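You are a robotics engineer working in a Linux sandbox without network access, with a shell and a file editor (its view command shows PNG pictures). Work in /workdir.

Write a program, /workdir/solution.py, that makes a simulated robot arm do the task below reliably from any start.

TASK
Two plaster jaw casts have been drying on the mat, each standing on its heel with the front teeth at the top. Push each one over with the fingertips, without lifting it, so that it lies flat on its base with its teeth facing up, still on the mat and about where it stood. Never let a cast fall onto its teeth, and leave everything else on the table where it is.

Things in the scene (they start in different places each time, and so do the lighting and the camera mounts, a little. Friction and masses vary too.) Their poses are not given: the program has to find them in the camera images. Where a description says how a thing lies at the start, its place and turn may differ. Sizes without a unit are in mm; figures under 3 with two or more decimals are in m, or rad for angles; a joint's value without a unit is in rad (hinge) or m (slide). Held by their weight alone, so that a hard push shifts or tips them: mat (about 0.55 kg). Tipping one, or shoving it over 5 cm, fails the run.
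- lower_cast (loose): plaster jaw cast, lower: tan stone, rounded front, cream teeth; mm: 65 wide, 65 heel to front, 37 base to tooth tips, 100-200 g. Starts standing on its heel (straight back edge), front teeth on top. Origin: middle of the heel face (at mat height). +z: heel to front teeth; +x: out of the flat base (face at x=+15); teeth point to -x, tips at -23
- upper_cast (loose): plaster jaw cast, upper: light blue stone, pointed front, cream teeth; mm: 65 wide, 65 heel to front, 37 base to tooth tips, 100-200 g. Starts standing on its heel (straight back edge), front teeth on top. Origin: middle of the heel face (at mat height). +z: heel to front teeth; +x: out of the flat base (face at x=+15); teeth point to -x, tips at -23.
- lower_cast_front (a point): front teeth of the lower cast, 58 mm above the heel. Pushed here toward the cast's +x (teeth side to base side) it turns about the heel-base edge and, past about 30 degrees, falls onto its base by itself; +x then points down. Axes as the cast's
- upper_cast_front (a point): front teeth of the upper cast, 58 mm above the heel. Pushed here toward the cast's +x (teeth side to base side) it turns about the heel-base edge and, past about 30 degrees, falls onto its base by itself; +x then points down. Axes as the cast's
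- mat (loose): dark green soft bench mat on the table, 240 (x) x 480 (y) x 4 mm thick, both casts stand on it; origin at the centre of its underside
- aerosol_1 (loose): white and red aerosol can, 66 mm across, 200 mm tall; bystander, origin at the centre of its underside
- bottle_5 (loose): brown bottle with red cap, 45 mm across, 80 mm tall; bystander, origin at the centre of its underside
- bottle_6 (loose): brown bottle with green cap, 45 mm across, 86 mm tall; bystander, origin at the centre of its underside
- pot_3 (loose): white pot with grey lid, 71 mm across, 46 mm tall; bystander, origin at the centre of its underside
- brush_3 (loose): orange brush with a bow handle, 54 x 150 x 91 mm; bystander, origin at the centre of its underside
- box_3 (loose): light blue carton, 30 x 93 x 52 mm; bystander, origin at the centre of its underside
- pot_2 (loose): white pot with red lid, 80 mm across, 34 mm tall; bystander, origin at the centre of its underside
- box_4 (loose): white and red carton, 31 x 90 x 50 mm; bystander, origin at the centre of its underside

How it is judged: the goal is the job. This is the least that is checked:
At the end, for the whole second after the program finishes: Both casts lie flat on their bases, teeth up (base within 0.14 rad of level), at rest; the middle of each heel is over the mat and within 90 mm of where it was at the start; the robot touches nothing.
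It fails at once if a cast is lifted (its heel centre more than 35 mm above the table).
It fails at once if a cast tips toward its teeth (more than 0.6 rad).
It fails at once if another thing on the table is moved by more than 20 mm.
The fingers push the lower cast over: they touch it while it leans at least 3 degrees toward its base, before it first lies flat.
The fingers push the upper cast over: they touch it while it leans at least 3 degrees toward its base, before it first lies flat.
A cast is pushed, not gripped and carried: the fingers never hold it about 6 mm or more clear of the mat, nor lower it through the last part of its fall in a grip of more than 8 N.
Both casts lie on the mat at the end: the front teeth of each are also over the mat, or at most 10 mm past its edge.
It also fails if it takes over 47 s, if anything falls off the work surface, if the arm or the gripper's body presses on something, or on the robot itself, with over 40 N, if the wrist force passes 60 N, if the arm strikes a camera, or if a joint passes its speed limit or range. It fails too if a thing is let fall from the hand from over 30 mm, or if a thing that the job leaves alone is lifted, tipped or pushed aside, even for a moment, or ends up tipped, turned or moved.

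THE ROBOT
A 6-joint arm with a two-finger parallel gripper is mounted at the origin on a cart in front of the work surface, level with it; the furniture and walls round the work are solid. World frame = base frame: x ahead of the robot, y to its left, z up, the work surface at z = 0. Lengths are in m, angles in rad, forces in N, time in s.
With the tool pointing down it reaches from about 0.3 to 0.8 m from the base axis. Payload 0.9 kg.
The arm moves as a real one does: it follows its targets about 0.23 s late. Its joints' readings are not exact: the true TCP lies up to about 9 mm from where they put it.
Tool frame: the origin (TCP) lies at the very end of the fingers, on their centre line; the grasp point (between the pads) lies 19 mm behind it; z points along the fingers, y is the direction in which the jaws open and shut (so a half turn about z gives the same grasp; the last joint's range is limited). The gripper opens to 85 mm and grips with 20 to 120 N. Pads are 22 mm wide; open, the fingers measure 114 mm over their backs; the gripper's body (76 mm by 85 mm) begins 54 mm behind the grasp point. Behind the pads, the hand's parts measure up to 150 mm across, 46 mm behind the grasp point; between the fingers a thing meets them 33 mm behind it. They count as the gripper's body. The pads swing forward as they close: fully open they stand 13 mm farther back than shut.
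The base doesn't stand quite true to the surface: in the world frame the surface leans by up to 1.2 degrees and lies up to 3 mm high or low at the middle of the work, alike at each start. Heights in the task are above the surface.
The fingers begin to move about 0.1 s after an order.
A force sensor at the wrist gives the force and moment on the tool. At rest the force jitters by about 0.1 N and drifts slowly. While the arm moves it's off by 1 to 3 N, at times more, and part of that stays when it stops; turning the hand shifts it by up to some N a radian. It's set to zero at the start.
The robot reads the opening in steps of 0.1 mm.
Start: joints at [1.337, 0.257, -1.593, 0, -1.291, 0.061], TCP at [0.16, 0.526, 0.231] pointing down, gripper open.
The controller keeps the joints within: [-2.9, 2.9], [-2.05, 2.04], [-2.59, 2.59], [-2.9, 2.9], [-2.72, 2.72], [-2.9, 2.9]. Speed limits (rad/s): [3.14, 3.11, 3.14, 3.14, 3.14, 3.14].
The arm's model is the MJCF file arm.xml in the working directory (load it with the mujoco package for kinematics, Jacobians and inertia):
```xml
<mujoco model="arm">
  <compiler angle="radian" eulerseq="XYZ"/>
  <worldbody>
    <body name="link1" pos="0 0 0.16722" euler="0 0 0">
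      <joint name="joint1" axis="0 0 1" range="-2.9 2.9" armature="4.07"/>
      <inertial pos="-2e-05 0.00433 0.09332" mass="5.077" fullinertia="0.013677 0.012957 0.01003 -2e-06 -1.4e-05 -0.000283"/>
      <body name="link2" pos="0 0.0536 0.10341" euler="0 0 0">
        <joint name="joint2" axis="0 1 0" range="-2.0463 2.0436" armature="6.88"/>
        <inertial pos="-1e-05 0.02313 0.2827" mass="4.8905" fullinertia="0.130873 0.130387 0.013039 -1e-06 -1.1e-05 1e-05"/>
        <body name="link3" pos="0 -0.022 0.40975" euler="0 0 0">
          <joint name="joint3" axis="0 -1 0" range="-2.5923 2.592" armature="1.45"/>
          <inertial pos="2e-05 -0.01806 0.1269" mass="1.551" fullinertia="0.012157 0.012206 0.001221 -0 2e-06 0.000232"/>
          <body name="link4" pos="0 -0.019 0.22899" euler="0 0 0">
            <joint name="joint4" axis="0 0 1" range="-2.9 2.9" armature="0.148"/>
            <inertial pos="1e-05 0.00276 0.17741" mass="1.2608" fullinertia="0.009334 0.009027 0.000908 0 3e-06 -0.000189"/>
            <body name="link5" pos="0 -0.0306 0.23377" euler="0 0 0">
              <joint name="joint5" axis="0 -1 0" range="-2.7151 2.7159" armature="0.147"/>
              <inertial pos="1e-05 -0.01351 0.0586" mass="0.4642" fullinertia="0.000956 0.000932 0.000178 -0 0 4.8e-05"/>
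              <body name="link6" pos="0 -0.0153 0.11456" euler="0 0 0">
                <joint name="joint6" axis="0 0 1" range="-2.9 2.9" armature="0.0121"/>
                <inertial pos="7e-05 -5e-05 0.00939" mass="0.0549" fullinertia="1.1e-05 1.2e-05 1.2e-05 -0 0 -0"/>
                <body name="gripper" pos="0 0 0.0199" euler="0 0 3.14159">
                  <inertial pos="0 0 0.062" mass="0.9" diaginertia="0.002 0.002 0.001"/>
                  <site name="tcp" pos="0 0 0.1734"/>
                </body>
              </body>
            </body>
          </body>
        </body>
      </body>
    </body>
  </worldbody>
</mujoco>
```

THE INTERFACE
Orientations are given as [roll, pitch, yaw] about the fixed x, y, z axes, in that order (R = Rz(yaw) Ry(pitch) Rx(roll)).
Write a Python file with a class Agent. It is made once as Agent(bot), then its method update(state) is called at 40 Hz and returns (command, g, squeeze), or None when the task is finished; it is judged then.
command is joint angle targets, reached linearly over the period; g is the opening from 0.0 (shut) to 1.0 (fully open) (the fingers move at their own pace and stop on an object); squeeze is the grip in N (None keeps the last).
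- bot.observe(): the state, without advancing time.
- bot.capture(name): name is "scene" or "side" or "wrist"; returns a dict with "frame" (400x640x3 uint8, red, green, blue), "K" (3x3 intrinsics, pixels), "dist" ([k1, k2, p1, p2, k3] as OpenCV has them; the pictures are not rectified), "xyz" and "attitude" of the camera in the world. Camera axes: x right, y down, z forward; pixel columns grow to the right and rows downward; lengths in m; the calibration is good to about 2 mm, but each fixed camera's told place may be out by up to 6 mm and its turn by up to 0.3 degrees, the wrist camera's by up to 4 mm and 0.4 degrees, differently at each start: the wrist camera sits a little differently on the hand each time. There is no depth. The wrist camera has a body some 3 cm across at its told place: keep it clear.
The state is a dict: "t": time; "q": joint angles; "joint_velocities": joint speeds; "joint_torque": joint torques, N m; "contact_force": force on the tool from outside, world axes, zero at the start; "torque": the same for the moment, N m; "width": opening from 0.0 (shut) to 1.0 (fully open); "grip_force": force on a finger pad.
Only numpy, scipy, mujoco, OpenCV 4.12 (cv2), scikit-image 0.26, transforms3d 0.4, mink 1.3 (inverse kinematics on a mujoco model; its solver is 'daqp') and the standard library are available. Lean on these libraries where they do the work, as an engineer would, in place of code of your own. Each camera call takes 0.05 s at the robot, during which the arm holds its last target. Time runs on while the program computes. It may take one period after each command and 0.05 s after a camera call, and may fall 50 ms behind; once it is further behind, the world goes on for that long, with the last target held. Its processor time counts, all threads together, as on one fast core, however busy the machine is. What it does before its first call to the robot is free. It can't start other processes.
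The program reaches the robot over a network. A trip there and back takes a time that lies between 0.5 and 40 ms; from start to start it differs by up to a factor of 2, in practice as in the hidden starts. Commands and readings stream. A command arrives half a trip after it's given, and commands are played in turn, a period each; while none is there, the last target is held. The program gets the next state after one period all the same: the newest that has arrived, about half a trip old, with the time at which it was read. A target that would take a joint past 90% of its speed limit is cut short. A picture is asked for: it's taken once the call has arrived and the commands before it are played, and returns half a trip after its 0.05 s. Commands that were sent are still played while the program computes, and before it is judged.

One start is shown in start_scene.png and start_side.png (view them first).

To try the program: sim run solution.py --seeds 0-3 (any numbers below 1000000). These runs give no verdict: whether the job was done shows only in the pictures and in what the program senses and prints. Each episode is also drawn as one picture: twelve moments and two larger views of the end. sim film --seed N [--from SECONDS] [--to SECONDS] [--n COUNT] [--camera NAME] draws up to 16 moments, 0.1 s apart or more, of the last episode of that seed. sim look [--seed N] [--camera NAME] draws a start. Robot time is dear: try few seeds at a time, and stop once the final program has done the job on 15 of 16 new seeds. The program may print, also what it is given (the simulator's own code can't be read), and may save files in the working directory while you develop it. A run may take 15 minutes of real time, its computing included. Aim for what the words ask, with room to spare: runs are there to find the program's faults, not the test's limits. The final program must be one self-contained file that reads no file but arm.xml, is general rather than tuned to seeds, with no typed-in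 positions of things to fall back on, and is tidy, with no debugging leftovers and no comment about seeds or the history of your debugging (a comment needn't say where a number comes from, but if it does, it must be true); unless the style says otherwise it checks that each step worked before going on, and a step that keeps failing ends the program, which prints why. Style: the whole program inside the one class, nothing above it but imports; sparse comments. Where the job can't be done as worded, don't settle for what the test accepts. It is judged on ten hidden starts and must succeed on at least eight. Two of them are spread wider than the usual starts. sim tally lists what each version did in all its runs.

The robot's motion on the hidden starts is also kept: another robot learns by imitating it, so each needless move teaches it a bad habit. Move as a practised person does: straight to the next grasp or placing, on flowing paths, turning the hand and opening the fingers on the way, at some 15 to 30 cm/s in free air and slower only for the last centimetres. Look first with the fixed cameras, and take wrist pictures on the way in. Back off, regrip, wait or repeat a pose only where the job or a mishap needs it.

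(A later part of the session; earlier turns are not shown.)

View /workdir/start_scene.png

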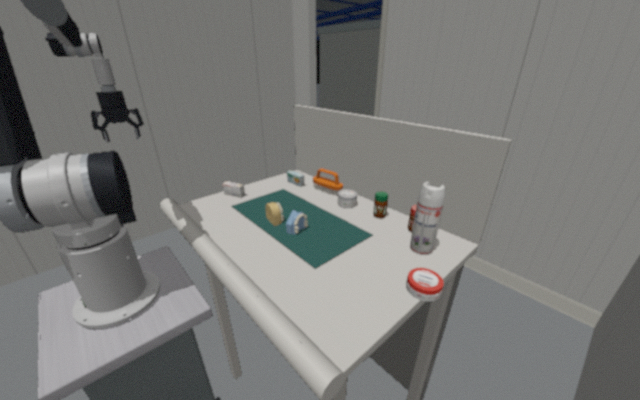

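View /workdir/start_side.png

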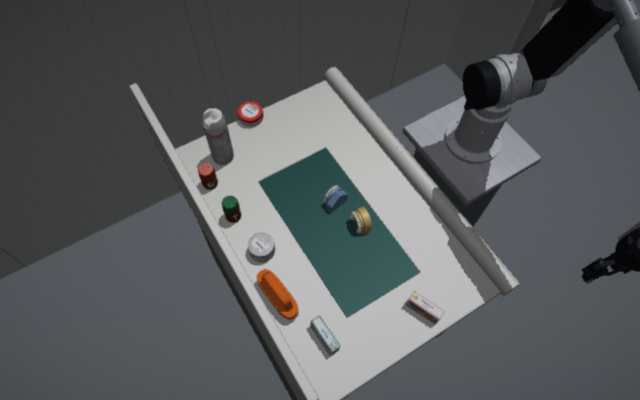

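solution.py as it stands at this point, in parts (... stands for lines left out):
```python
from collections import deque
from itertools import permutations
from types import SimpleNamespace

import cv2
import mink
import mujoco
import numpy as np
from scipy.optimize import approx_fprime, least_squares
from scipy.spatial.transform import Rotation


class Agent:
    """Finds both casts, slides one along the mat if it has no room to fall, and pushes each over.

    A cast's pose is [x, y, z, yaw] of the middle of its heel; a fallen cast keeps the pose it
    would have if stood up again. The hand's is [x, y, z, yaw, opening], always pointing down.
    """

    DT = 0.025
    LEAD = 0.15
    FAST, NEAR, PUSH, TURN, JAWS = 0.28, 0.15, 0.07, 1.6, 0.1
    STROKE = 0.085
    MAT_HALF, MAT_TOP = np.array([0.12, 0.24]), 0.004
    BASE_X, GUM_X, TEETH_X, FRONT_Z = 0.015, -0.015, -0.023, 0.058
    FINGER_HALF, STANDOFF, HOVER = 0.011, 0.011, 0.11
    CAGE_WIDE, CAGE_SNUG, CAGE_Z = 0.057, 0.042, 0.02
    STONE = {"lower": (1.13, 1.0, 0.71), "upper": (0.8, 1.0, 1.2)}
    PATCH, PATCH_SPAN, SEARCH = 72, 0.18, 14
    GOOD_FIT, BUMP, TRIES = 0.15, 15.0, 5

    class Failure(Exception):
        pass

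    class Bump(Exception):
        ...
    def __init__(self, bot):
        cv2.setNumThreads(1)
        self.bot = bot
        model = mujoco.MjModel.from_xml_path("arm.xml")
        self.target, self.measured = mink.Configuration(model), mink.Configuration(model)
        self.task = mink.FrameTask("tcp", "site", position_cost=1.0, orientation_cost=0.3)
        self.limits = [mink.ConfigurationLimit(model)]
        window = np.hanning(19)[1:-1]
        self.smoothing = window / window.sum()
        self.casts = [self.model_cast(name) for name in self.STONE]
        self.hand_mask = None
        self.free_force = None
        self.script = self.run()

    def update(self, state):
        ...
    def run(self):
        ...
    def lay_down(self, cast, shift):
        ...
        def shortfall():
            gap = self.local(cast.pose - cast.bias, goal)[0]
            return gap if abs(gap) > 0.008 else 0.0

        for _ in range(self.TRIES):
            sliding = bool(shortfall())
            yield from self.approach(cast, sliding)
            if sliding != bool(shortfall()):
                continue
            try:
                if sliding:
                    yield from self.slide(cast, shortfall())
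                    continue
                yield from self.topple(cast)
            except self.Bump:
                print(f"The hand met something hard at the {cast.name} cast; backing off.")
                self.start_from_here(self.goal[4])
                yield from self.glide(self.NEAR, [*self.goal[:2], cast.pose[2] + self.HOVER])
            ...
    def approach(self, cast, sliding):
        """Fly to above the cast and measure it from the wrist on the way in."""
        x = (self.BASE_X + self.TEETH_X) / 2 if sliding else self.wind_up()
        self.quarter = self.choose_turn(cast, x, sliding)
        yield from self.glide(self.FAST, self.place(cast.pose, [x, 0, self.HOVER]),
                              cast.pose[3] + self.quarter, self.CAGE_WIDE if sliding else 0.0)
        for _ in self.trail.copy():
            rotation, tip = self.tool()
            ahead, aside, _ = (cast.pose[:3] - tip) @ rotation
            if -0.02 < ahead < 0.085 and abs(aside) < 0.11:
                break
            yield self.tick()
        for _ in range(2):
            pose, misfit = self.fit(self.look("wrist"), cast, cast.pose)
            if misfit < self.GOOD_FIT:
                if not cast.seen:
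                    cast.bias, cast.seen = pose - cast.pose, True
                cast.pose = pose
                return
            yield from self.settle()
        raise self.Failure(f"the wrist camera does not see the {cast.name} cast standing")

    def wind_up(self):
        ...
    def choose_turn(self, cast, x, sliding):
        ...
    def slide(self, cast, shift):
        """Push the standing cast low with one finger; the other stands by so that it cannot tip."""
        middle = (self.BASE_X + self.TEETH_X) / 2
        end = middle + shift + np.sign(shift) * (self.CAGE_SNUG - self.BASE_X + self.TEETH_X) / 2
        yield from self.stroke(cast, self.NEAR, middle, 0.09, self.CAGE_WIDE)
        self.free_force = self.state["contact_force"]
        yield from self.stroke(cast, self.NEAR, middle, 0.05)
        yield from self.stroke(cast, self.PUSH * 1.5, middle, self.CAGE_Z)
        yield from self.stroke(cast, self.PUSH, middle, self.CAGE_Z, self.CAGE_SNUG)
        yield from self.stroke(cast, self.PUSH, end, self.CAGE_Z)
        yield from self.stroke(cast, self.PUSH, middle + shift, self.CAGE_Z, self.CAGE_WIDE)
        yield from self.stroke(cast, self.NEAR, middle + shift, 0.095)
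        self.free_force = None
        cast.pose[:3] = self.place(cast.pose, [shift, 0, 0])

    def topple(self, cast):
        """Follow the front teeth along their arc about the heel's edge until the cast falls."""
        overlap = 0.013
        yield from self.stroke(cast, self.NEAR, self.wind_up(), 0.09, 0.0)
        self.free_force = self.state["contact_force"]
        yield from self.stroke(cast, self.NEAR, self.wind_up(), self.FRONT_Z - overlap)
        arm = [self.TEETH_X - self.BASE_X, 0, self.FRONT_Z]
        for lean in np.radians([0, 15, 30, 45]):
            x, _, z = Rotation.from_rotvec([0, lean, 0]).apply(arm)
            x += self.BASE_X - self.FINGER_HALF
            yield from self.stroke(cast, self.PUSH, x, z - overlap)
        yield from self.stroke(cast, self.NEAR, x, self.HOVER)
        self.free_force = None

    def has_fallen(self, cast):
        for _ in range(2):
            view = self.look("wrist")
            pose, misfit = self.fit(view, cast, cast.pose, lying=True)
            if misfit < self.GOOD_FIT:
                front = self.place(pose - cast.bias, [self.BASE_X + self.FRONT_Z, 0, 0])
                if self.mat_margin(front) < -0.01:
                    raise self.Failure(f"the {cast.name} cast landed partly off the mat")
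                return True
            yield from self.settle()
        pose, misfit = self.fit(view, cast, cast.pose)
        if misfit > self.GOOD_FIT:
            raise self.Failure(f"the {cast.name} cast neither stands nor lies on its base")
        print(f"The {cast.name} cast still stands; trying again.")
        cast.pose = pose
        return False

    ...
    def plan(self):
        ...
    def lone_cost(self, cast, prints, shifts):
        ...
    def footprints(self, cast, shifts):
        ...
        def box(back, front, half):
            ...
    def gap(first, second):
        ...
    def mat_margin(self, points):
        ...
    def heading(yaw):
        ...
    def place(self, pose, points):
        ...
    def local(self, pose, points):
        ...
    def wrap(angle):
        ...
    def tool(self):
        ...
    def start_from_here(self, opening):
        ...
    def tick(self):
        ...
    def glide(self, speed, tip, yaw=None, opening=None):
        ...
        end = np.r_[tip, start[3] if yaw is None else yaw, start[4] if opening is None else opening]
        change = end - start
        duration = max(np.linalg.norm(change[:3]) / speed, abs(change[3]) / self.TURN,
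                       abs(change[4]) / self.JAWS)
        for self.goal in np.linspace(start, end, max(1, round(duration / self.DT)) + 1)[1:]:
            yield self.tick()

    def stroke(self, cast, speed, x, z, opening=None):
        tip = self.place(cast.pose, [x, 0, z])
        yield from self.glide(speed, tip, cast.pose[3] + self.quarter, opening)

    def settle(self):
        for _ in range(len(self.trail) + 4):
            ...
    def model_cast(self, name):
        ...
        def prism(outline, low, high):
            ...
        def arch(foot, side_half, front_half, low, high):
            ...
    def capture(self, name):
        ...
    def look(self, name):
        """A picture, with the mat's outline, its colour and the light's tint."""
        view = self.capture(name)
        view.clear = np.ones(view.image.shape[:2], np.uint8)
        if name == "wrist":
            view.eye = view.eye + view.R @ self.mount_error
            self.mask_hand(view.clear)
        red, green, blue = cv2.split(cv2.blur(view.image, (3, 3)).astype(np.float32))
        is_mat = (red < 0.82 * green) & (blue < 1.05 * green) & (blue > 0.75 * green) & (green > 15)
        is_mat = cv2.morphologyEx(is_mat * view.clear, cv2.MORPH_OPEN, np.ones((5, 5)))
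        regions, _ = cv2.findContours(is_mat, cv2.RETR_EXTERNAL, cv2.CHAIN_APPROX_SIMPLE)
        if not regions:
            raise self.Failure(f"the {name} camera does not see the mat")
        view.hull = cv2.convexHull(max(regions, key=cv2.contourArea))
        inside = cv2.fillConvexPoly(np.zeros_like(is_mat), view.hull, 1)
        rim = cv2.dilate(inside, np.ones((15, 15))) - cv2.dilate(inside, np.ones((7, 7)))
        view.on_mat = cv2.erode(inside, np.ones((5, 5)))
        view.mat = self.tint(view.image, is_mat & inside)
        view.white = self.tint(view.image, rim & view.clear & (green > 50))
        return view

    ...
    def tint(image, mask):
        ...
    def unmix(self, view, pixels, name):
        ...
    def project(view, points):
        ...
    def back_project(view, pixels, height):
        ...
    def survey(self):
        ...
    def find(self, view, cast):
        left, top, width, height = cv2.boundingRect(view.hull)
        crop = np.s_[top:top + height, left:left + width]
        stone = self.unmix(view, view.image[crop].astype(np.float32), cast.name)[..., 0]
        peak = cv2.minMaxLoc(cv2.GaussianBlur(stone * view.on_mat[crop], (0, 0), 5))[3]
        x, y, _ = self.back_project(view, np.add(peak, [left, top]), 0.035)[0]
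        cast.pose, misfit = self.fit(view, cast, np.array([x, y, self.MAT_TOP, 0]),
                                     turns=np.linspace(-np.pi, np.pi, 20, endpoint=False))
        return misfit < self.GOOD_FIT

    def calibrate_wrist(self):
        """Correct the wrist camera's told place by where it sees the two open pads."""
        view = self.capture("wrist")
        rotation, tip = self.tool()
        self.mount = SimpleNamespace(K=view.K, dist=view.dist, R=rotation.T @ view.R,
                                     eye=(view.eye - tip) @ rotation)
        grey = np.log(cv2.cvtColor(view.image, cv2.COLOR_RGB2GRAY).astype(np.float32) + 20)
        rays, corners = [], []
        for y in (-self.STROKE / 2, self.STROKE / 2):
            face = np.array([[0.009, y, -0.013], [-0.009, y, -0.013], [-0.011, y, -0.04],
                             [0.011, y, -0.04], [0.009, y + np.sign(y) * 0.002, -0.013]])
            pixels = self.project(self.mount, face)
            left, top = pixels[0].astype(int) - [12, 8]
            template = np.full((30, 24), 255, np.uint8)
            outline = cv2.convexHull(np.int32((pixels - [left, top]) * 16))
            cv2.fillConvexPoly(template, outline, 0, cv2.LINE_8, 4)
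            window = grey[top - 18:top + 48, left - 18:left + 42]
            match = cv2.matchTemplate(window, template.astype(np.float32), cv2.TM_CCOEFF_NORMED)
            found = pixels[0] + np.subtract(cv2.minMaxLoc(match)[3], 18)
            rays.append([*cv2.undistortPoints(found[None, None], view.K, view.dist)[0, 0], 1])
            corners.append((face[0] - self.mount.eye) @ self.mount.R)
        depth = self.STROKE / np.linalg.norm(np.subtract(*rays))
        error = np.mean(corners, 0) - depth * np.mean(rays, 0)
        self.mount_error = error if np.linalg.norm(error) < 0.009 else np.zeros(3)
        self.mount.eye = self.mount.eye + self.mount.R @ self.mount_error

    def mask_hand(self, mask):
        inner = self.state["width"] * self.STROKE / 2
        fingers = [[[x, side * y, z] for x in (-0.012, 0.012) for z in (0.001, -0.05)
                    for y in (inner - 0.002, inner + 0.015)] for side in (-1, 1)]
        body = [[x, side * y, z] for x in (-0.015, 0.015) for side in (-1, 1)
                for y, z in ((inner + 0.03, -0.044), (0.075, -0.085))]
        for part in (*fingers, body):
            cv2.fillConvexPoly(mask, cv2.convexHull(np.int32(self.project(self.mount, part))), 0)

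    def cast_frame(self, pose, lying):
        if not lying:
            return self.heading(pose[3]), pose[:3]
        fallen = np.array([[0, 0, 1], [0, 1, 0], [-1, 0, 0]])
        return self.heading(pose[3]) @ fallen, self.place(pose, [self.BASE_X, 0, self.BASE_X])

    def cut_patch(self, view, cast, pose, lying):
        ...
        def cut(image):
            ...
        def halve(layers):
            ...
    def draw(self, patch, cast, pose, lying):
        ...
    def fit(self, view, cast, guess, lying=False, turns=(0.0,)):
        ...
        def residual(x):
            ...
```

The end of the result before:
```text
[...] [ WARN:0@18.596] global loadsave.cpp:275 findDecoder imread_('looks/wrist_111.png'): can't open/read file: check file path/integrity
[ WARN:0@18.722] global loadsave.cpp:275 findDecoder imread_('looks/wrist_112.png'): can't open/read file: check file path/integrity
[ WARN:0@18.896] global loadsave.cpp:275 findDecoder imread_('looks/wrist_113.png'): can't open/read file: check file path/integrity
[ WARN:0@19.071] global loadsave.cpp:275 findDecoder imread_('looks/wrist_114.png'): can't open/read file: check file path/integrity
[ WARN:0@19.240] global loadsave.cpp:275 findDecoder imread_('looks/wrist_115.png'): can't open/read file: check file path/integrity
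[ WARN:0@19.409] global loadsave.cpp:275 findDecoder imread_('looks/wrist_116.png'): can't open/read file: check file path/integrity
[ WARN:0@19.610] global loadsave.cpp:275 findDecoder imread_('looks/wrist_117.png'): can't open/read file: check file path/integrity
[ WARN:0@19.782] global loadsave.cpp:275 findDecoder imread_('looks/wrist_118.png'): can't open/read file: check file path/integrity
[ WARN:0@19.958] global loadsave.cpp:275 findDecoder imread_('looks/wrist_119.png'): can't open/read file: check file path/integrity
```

```bash
cd /workdir; python - <<'E'
s=open('solution.py').read()
s=s.replace('"upper": (0.8, 1.0, 1.2)','"upper": (0.84, 1.0, 1.15)')
s=s.replace("for y in (-self.STROKE / 2, self.STROKE / 2):","span = self.STROKE + 0.0024\n        for y in (-span / 2, span / 2):").replace("depth = self.STROKE / np","depth = span / np")
s=s.replace("return misfit < self.GOOD_FIT\n","return misfit < 2 * self.GOOD_FIT\n")
s=s.replace("        self.hand_mask = None\n","")
open('solution.py','w').write(s)
E
python dev/offline.py 2>/dev/null > dev/off.txt; sed -n '1,6p' dev/off.txt; tail -10 dev/off.txt; grep -o '^[0-9]* \[[0-9., ]*\] dyaw' dev/off.txt | sort -k3 | tail -3
cat > dev/wrap.py <<'E'

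import pickle as _pk, time as _tm
_Base=Agent
class Agent(_Base):
    def __init__(s,bot):
        super().__init__(bot); s._log=[]; s._fits=[]; s._views=[]
    def look(s,n):
        v=super().look(n); s._views.append((v,s.state)); return v
    def plan(s):
        p=super().plan(); print('mount',(s.mount_error*1e3).round(1),'plan',[(c.name,round(x*1e3),'front margin %.0f'%(1e3*s.mat_margin(s.place(c.pose,[.073+x,0,0])))) for c,x in p]); return p
    def fit(s,v,c,g,lying=False,**k):
        r=super().fit(v,c,g,lying,**k); s._fits.append((len(s._views)-1,c.name,r[0].copy(),lying,r[1]))
        d=s.local(g,r[0][:3])*1e3
        x=' front margin %.0f'%(1e3*s.mat_margin(s.place(r[0]-c.bias,[.073,0,0]))) if lying else ''
        print('t=%.2f %s %s %s'%(s.state['t'],v.name,c.name,'LYING' if lying else 'stand'),(r[0]*[1e3,1e3,1e3,57.3]).round(1),'d',d.round(1),'%.1f'%(57.3*(r[0][3]-g[3])),'misfit %.3f'%r[1]+x); return r
    def update(s,st):
        r=super().update(st); s._log.append((st,r,s.goal.copy(),s.free_force))
        if r is None:
            n='/workdir/data/r_%d.pkl'%_tm.time_ns(); print(n); _pk.dump((s._log,s._fits,s._views),open(n,'wb'))
        return r
E
cat solution.py dev/wrap.py > dev/logged.py; sim run dev/logged.py --seeds 0-1
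```

```text
4 [0.041, 0.07] dyaw [1.1 0.7] [('upper', 0), ('lower', 0)] [-1.   0.9 -3.8] ms 164 21
5 [0.019, 0.093] dyaw [-0.2 -2.8] [('lower', 0), ('upper', -55)] [-2.   2.3 -0.8] ms 135 13
6 [0.024, 0.029] dyaw [0.5 1.5] [('lower', 0), ('upper', -45)] [-2.1 -1.8  2.2] ms 119 13
7 [0.02, 0.034] dyaw [1.  0.7] [('upper', 0), ('lower', 0)] [ 0.2 -1.2  0.8] ms 141 19
8 [0.043, 0.101] dyaw [0.2 2.5] [('lower', 0), ('upper', 0)] [ 0.5 -2.   0. ] ms 183 17
9 [0.026, 0.042] dyaw [ 0.8 -0.6] [('lower', -25), ('upper', 0)] [-2.7 -0.9 -0. ] ms 154 18
[-0.7 -1.4 -0.1] [1.6 1.8 1.8] 23
[array([ 448.2, -113.7,    4. ,  113.1]), array([503.9,  49.1,   4. , -21.1])] [-1.5 -3.8 -2.2]
[array([ 457.2,   40.1,    4. , -182.4]), array([537.1, 221.5,   4. ,  24.4])] [ 2.  -2.8 -0.7]
[array([ 559.2, -281.5,    4. ,   -2.9]), array([569.7, -36.6,   4. ,   0.8])] [-2.2 -3.3  0. ]
7 [579.4 -40.1   1.2   2.9] 0.00941956 0.0035915580000001057 0.01461959100000243 0.38838178 0.23553003
8 [579.2 -37.9   0.8   2.9] 0.011577896 0.004091445000000249 0.013584612000002494 0.4106671 0.24651071
9 [580.8 -37.6   2.    2.3] 0.013398687 0.005602655999997097 0.013794449000002373 0.29156044 0.21314827
12 [579.4 -41.4  -0.4   3.2] 0.01414716 0.006108452999999514 0.023007584000001913 0.31619465 0.2244269
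11 [ 568.5 -289.6    1.6   -1. ] 0.002822931 0.007672007000000036 0.02743784100000113 0.2954192 inf
[array([ 500.5, -172. ,    4. ,  158.8]), array([413.2, 153.6,   4. ,  35.9])] [-1.1 -1.2  0.8]
39 [0.044, 0.092] dyaw
5 [0.019, 0.093] dyaw
8 [0.043, 0.101] dyaw
seed 0: ran (14.71 s)
  peaks (forces smoothed over 0.04 s; joint_speed as a share of its limit): {'wrist_N': 2.72, 'joint_speed': 0.23}
  printed:
    t=0.00 side lower stand [ 559.2 -281.5    4.    -2.9] d [-0.8 -3.8 -0. ] -2.9 misfit 0.013
    t=0.00 side upper stand [ 5.695e+02 -3.670e+01  4.000e+00  3.000e-01] d [-1.9 -4.  -0. ] 0.3 misfit 0.024
    mount [-2.2 -3.3  0. ] plan [('upper', -30, 'front margin 18'), ('lower', -20, 'front margin 18')]
    t=2.92 wrist upper stand [576.3 -42.    1.6   2.9] d [ 6.8 -5.4 -2.4] 2.6 misfit 0.012
    t=5.53 wrist upper stand [552.  -42.9   2.2   2.9] d [5.7 0.3 0.6] 0.0 misfit 0.007
    t=7.30 wrist upper LYING [553.3 -41.5   7.2   3.9] d [1.3 1.4 5. ] 1.0 misfit 0.044 front margin 11
    t=8.51 wrist lower stand [ 566.9 -289.5    3.7   -1.3] d [ 8.1 -7.6 -0.3] 1.7 misfit 0.006
    t=10.98 wrist lower stand [ 551.6 -288.7    4.3   -1.3] d [4.7 0.4 0.7] -0.1 misfit 0.004
    t=12.77 wrist lower LYING [ 551.9 -287.8    6.9   -1.3] d [0.2 0.9 2.6] 0.0 misfit 0.052 front margin 13
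    Both casts lie on their bases on the mat.
    /workdir/data/r_1799226305703934350.pkl
seed 1: ran (11.32 s)
  peaks (forces smoothed over 0.04 s; joint_speed as a share of its limit): {'wrist_N': 2.41, 'joint_speed': 0.29}
  printed:
    t=0.00 side lower stand [ 457.2   40.1    4.  -182.6] d [ 7.6 -3.  -0. ] -182.6 misfit 0.017
    t=0.00 side upper stand [537.1 221.5   4.   23.6] d [-2.1 -0.4 -0. ] 23.6 misfit 0.020
    mount [ 2.  -2.8 -0.7] plan [('upper', -30, 'front margin 19'), ('lower', 0, 'front margin 29')]
    t=2.17 wrist upper stand [ 5.403e+02  2.255e+02 -2.000e-01  2.430e+01] d [ 4.5  2.4 -4.2] 0.7 misfit 0.012
    t=4.80 wrist upper stand [518.3 216.6   1.   23.7] d [6.3 0.9 1.2] -0.6 misfit 0.010
    t=6.58 wrist upper LYING [517.9 219.5   9.9  25.2] d [0.8 2.8 8.9] 1.6 misfit 0.051 front margin 15
    t=7.59 wrist lower stand [ 460.4   43.2    2.8 -181.4] d [-3.1 -3.3 -1.2] 1.2 misfit 0.008
    t=9.39 wrist lower LYING [ 461.4   44.4    4.  -180.9] d [-0.9 -1.2  1.3] 0.5 misfit 0.051 front margin 30
    Both casts lie on their bases on the mat.
    /workdir/data/r_1799226302109463404.pkl
seed 0 drawn, picture: /workdir/pics/film_7_0.png
seed 1 drawn, picture: /workdir/pics/film_7_1.png
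2 run
```

View /workdir/pics/film_7_0.png

```bash
cd /workdir; cat > dev/plot.py <<'E'
import sys,pickle,cv2,numpy as np
sys.path.insert(0,'.')
from solution import Agent
a=Agent(None);log,fits,views=pickle.load(open(sys.argv[1],'rb'))
t=np.array([l[0]['t'] for l in log]);P=[]
for l in log: a.state=l[0];P.append(a.tool()[1])
P=np.array(P);v=np.r_[0,np.linalg.norm(np.diff(P,axis=0),axis=1)/np.maximum(np.diff(t),.02)]
G=np.array([l[2] for l in log]);F=np.array([l[0]['contact_force']-(l[3] if l[3] is not None else l[0]['contact_force']) for l in log]);w=np.array([l[0]['width'] for l in log])
im=np.full((420,1600,3),255,'u1')
def ln(x,y,c,im=im): cv2.polylines(im,[np.int32(np.c_[x,y])],False,c,1,cv2.LINE_AA)
for k in range(5): ln([0,1600],[400-k*100]*2,(220,220,220))
for k in range(16): ln([k*100]*2,[0,420],(220,220,220))
ln(t*100,400-v*1000,(0,0,255));ln(t*100,400-P[:,2]*1000,(255,0,0));ln(t*100,400-w*85,(0,150,0));ln(t*100,400-np.linalg.norm(F,axis=1)*10,(0,0,0))
print('max dF',np.linalg.norm(F,axis=1).max())
o=[];pl=[]
for i,n,p,ly,m in fits:
    vw,st=views[i]
    if vw.name!='wrist':continue
    c=[c for c in a.casts if c.name==n][0];R,h=a.cast_frame(p,ly);f=vw.image[...,::-1].copy();f[vw.clear==0,2]=120
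    for u in a.project(vw,c.points@R.T+h): cv2.circle(f,tuple(np.int32(u)),1,(0,0,255),-1)
    o.append(cv2.resize(f,(533,333)))
    if not ly:
        k=(t>st['t']-.3)&(t<st['t']+2.9);L=a.local(p,P[k])*1e3;q=np.full((330,400,3),255,'u1')
        for x in range(-100,60,10): ln([250+2.5*x]*2,[0,330],(235,235,235),q)
        ln(250+2.5*np.array([-23,15,15,-5,-5,-23,-23]),320-2.5*np.array([0,0,65,65,60,60,0]),(0,0,0),q)
        ln(250+2.5*L[:,0],320-2.5*L[:,2],(255,0,0),q);ln(250+2.5*L[:,1],320-2.5*L[:,2],(0,0,255),q);pl.append(q)
o=(o+[o[0]*0]*6)[:6];pl=(pl+[pl[0]*0]*4)[:4]
cv2.imwrite('pics/z.png',np.vstack([im[:,:1599],np.hstack(pl)[:,:1599],np.hstack(o[:3]),np.hstack(o[3:])]))
E
python dev/plot.py data/r_1799226305703934350.pkl; sim film --seed 0 --from 3.2 --to 7.4 --n 16 --camera scene
```

View /workdir/pics/z.png

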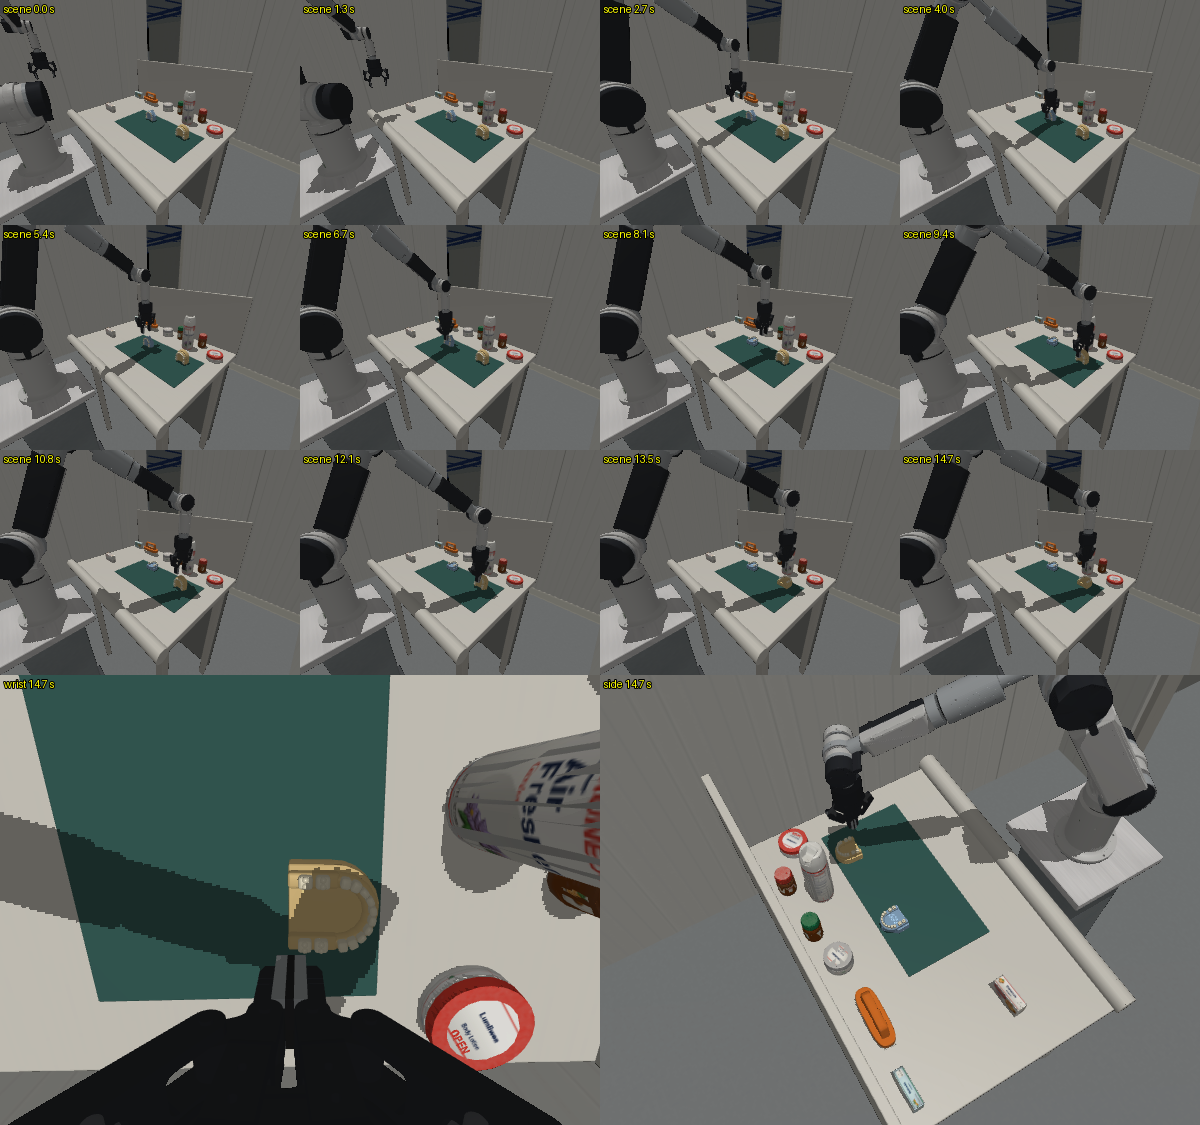

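```text
max dF 3.2668105617964174
picture: /workdir/pics/part_0_0.png
```

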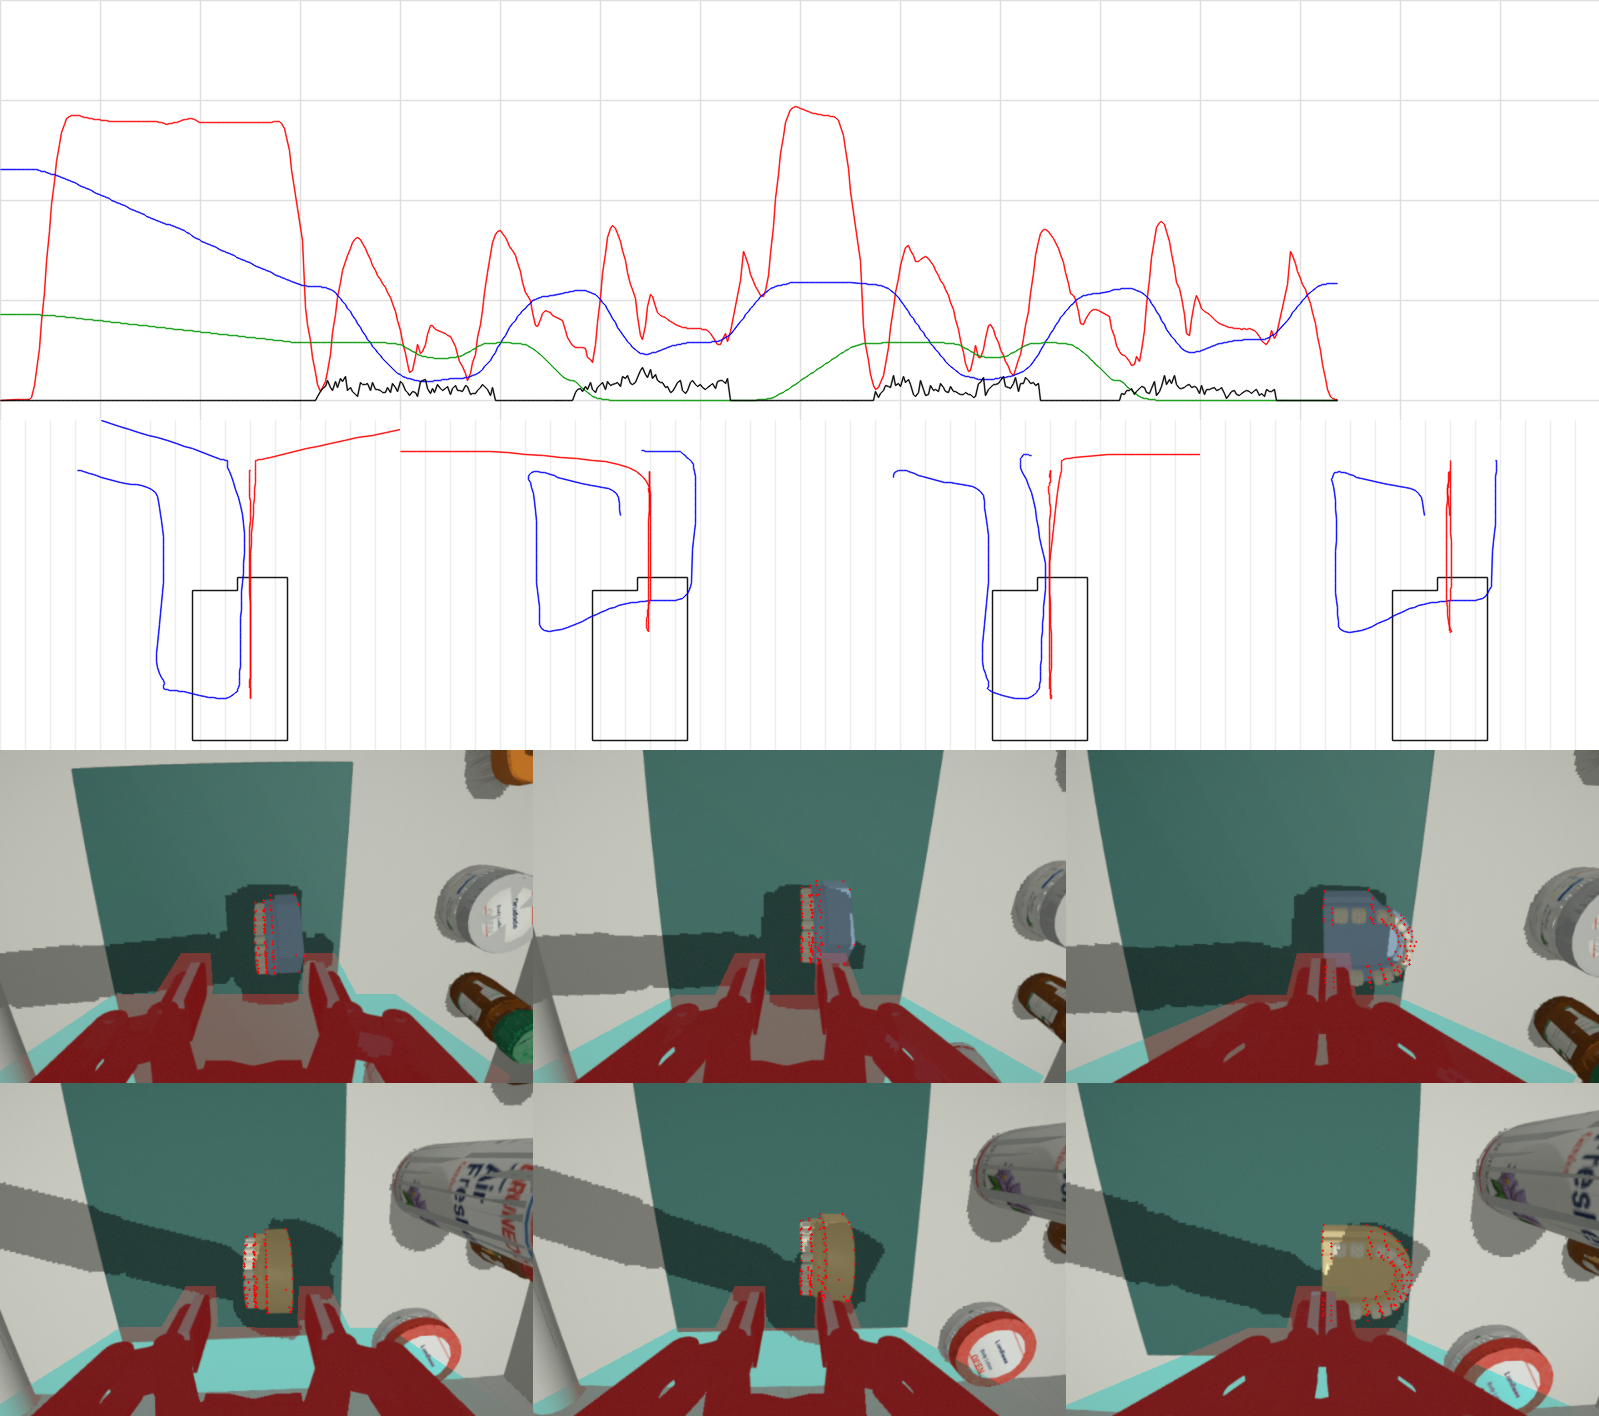

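```bash
cd /workdir; sim film --seed 0 --from 9.2 --to 10.7 --n 16 --camera wrist; cp pics/part_0_0.png pics/a.png 2>/dev/null; ls pics
```

```text
picture: /workdir/pics/part_1_0.png
a.png
film_5_0.png
film_7_0.png
film_7_1.png
look_1.png
look_2.png
look_3.png
m0.png
m1.png
m2.png
o.png
part_0_0.png
part_1_0.png
w.png
z.png
```

View /workdir/pics/part_1_0.png

View /workdir/pics/part_0_0.png

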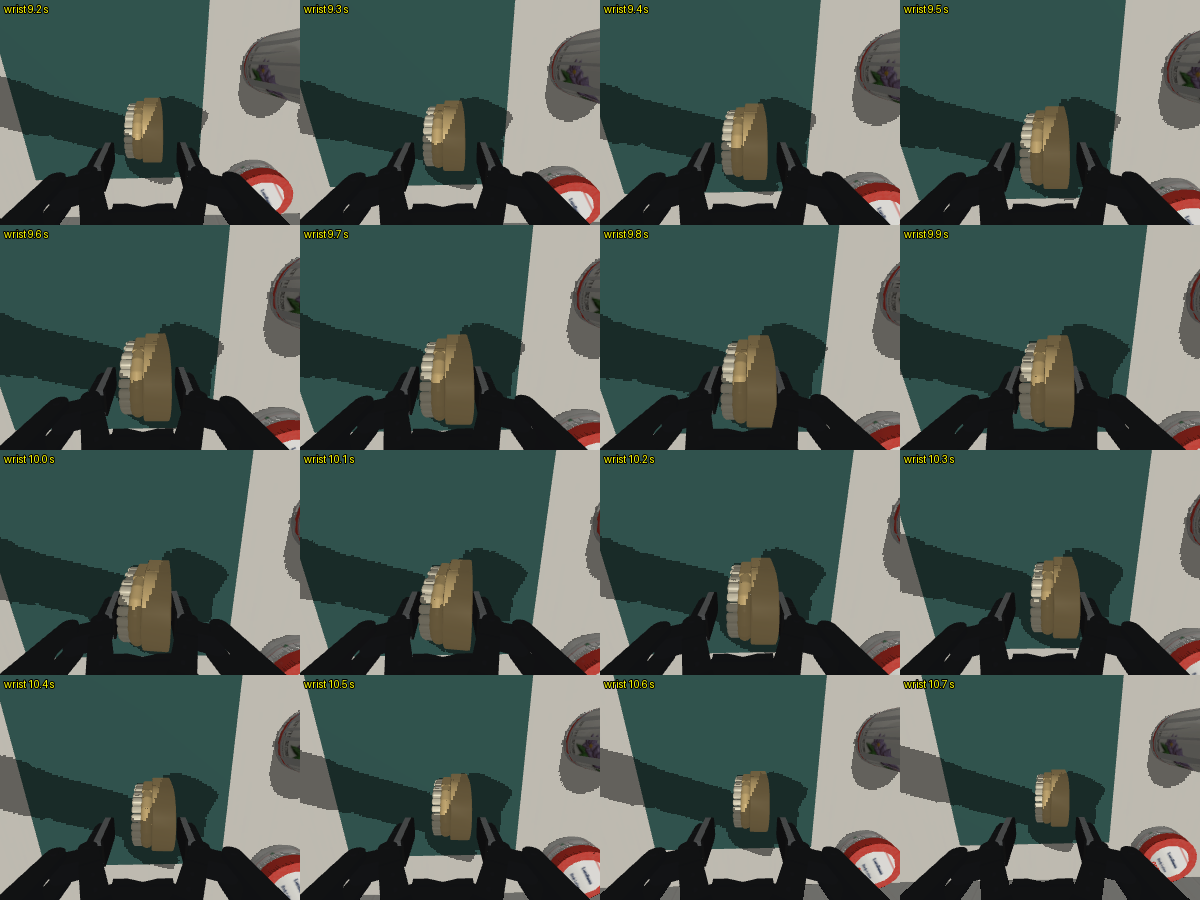

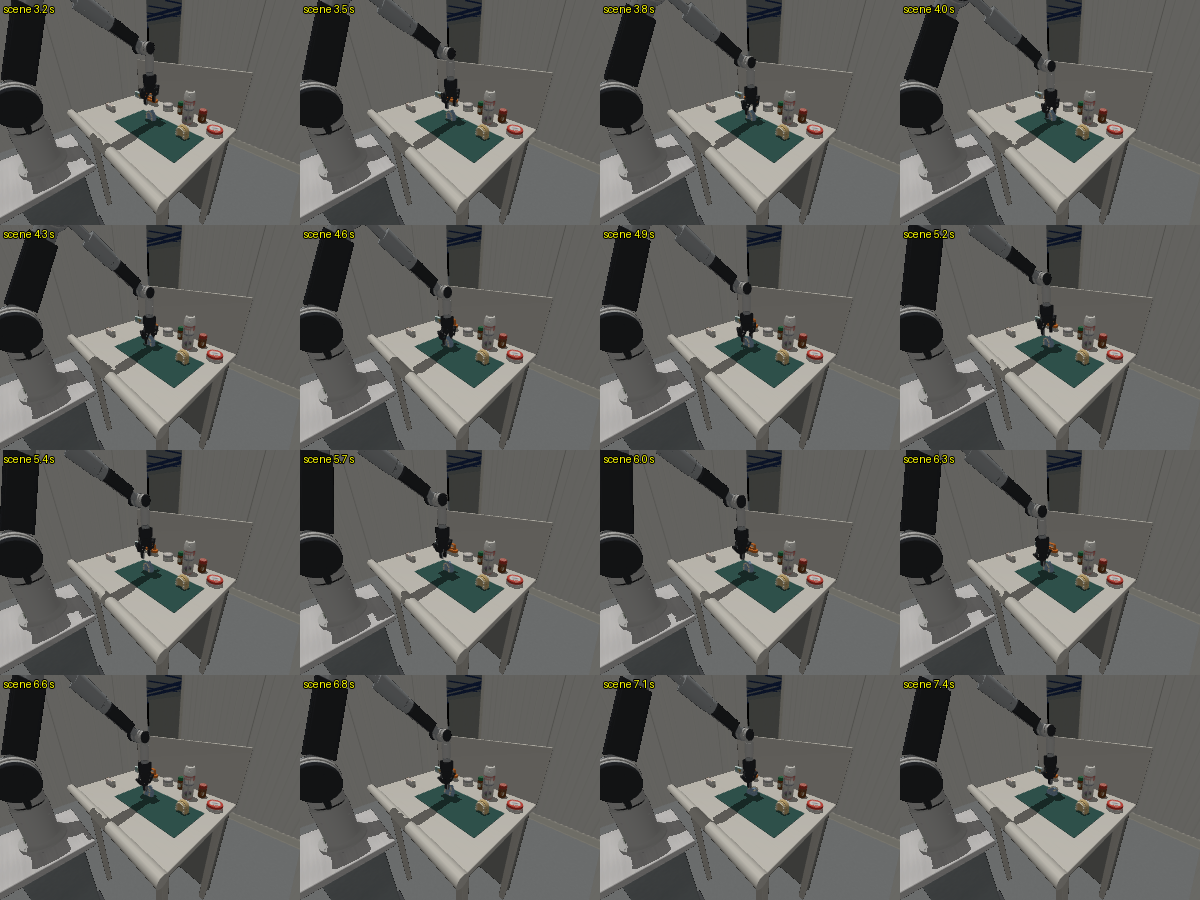

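```bash
cd /workdir; python - <<'E'
s=open('solution.py').read()
def rep(a,b):
    global s
    assert s.count(a)==1,a
    s=s.replace(a,b)
rep("0.28, 0.15, 0.07, 1.6, 0.1\n","0.28, 0.15, 0.07, 1.6, 0.13\n")
rep("FINGER_HALF, STANDOFF, HOVER = 0.011, 0.011, 0.11","FINGER_HALF, STANDOFF, ENTRY_Z, EXIT_Z = 0.011, 0.011, 0.09, 0.11")
a=s.index("        yield from self.glide(self.FAST, self.place(cast.pose, [x, 0, self.HOVER])")
b=s.index("        for _ in range(2):\n            pose, misfit = self.fit(self.look(\"wrist\"), cast, cast.pose)")
s=s[:a]+'''        entry = np.r_[self.place(cast.pose, [x, 0, self.ENTRY_Z]), cast.pose[3] + self.quarter,
                      self.CAGE_WIDE if sliding else 0.0]
        path = self.arc(entry)
        for count, goal in enumerate([*path, *[entry] * len(self.trail)]):
            if count >= len(path) - 7 and self.in_view(cast):
                break
            self.goal = goal
            yield self.tick()
'''+s[b:]
rep("cast.pose[2] + self.HOVER]","cast.pose[2] + self.EXIT_Z]")
rep("self.NEAR, x, self.HOVER)","self.NEAR, x, self.EXIT_Z)")
rep("middle, 0.09, self.CAGE_WIDE)","middle, self.ENTRY_Z, self.CAGE_WIDE)")
rep("middle + shift, 0.095)","middle + shift, self.ENTRY_Z)")
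rep("self.wind_up(), 0.09, 0.0)","self.wind_up(), self.ENTRY_Z, 0.0)")
rep("end = middle + shift + np.sign(shift) * (self.CAGE_SNUG - self.BASE_X + self.TEETH_X) / 2","end = middle + shift + np.sign(shift) * self.CAGE_PLAY")
rep("CAGE_WIDE, CAGE_SNUG, CAGE_Z = 0.057, 0.042, 0.02","CAGE_WIDE, CAGE_SNUG, CAGE_PLAY, CAGE_Z = 0.057, 0.042, 0.006, 0.02")
rep("    def stroke(self",'''    def arc(self, end):
        """Goals along a curve that rises from a low start and comes down on the end from above."""
        start = self.goal
        lift = min(0.09, 0.4 * np.linalg.norm(end[:2] - start[:2]))
        leave = [*start[:2], max(start[2], end[2] + lift)]
        arrive = [*end[:2], leave[2]]
        controls = np.array([start[:3], leave, arrive, end[:3]])
        curve = BPoly(controls[:, None], [0, 1])(np.linspace(0, 1, 100))
        pieces = np.linalg.norm(np.diff(curve, axis=0), axis=1)
        left = pieces.sum() - np.cumsum(pieces)
        times = np.r_[0, np.cumsum(pieces / np.minimum(self.FAST, self.NEAR + 1.5 * left) + 1e-6)]
        change = end[3:] - start[3:]
        duration = max(times[-1], *abs(change) / [self.TURN, self.JAWS] / 0.85)
        share = np.linspace(0, 1, max(1, round(duration / self.DT)) + 1)[1:]
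        tips = [np.interp(share, times / times[-1], axis) for axis in curve.T]
        return np.c_[np.transpose(tips), start[3:] + np.outer(np.minimum(share / 0.85, 1), change)]

    def stroke(self''')
rep("from scipy.optimize","from scipy.interpolate import BPoly\nfrom scipy.optimize")
rep('''        view.clear = np.ones(view.image.shape[:2], np.uint8)
        if name == "wrist":
            view.eye = view.eye + view.R @ self.mount_error
            self.mask_hand(view.clear)
''','''        view.clear = np.ones(view.image.shape[:2], np.uint8)
        if name == "wrist":
            view.eye = view.eye + view.R @ self.mount_error
            view.clear = self.past_hand()
''')
rep("eye=(view.eye - tip) @ rotation)","eye=(view.eye - tip) @ rotation, shape=view.image.shape[:2])")
rep('''    def mask_hand(self, mask):
''','''    def past_hand(self):
        """The part of the wrist picture that the hand does not cover."""
        mask = np.ones(self.mount.shape, np.uint8)
''')
rep('''self.project(self.mount, part))), 0)
''','''self.project(self.mount, part))), 0)
        return mask

    def in_view(self, cast):
        rotation, tip = self.tool()
        pixels = self.project(self.mount, (self.place(cast.pose, cast.points) - tip) @ rotation)
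        clear = cv2.remap(self.past_hand(), np.float32(pixels[None]), None, cv2.INTER_NEAREST)
        return clear.mean() > 0.75
''')
open('solution.py','w').write(s)
E
cat solution.py dev/wrap.py > dev/logged.py; sim run dev/logged.py --seeds 2,31,41 || sim run dev/logged.py --seeds 31
```

```text
seed 2: ran (8.96 s, 0.05 s of it while the program computed)
  peaks (forces smoothed over 0.04 s; joint_speed as a share of its limit): {'wrist_N': 1.42, 'joint_speed': 0.44}
  printed:
    t=0.00 side lower stand [ 448.  -113.8    4.   112.9] d [-1.3 -1.7  0. ] 112.9 misfit 0.017
    t=0.00 side upper stand [503.9  49.    4.  -20.7] d [-2.5 -1.6 -0. ] -20.7 misfit 0.018
    mount [-1.5 -3.8 -2.2] plan [('upper', 0, 'front margin 1'), ('lower', 0, 'front margin 86')]
    t=2.27 wrist upper stand [498.6  40.    1.1 -19.7] d [ -1.7 -10.3  -2.9] 1.0 misfit 0.013
    t=4.16 wrist upper LYING [498.3  41.2   6.3 -18.9] d [-0.7  1.   5.3] 0.8 misfit 0.065 front margin 1
    t=5.05 wrist lower stand [ 440.  -126.5   -2.3  112.7] d [-8.6 12.4 -6.3] -0.2 misfit 0.008
    t=6.99 wrist lower LYING [ 441.  -121.2    2.8  113.3] d [ 4.5 -2.9  5.1] 0.6 misfit 0.050 front margin 87
    Both casts lie on their bases on the mat.
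    /workdir/data/r_1799226421860409388.pkl
seed 31: ran (11.75 s, 0.07 s of it while the program computed)
  peaks (forces smoothed over 0.04 s; joint_speed as a share of its limit): {'wrist_N': 2.58, 'joint_speed': 0.24}
  printed:
    t=0.00 side lower stand [ 506.3 -140.2    4.   131.9] d [-2.3 -4.4 -0. ] 131.9 misfit 0.022
    t=0.00 side upper stand [ 443.   -89.9    4.  -129.2] d [ 6.7  8.9 -0. ] -129.2 misfit 0.035
    mount [-3.8  1.2  0.7] plan [('upper', 20, 'front margin 64'), ('lower', 0, 'front margin 103')]
    t=2.73 wrist upper stand [ 452.7  -84.2    1.2 -129.1] d [-10.6   4.   -2.8] 0.1 misfit 0.014
    t=5.05 wrist upper stand [ 4.509e+02 -8.260e+01  4.000e-01 -1.277e+02] d [-20.1  -2.4  -0.8] 1.4 misfit 0.025
    t=5.37 wrist upper stand [ 453.3  -79.8    1.3 -129.9] d [-3.6  0.2  0.8] -2.2 misfit 0.016
    t=7.63 wrist upper stand [ 449.9  -81.2   -1.3 -127.5] d [-20.5  -1.7  -2.5] 2.4 misfit 0.028
    t=7.96 wrist upper stand [ 452.5  -78.7    0.9 -130.6] d [-3.6  0.5  2.2] -3.1 misfit 0.015
    Stopped: the upper cast still stands after 5 tries
    /workdir/data/r_1799226424063820459.pkl
seed 41: ran (9.23 s)
  peaks (forces smoothed over 0.04 s; joint_speed as a share of its limit): {'wrist_N': 1.3, 'joint_speed': 0.52}
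  printed:
    t=0.00 side lower stand [576.7 -97.1   4.   20.3] d [-1.  -1.4 -0. ] 20.3 misfit 0.027
    t=0.00 side upper stand [ 503.1 -133.7    4.   -90.3] d [-2.4  8.  -0. ] -90.3 misfit 0.055
    mount [-1.   0.7  2.9] plan [('upper', 0, 'front margin 94'), ('lower', 0, 'front margin 4')]
    t=2.77 wrist upper stand [ 5.115e+02 -1.267e+02  5.000e-01 -9.000e+01] d [-7.1  8.4 -3.5] 0.3 misfit 0.014
    t=4.66 wrist upper LYING [ 510.9 -127.2    4.1  -89.4] d [ 0.5 -0.6  3.6] 0.7 misfit 0.048 front margin 94
    t=5.47 wrist lower stand [585.5 -84.4   3.1  23.9] d [12.7  8.8 -0.9] 3.6 misfit 0.007
    t=7.27 wrist lower LYING [587.  -86.4  10.4  25.1] d [ 0.5 -2.4  7.3] 1.1 misfit 0.056 front margin 3
    Both casts lie on their bases on the mat.
    /workdir/data/r_1799226419865977560.pkl
seed 2 drawn, picture: /workdir/pics/film_10_2.png
seed 31 drawn, picture: /workdir/pics/film_10_31.png
seed 41 drawn, picture: /workdir/pics/film_10_41.png
3 run
```

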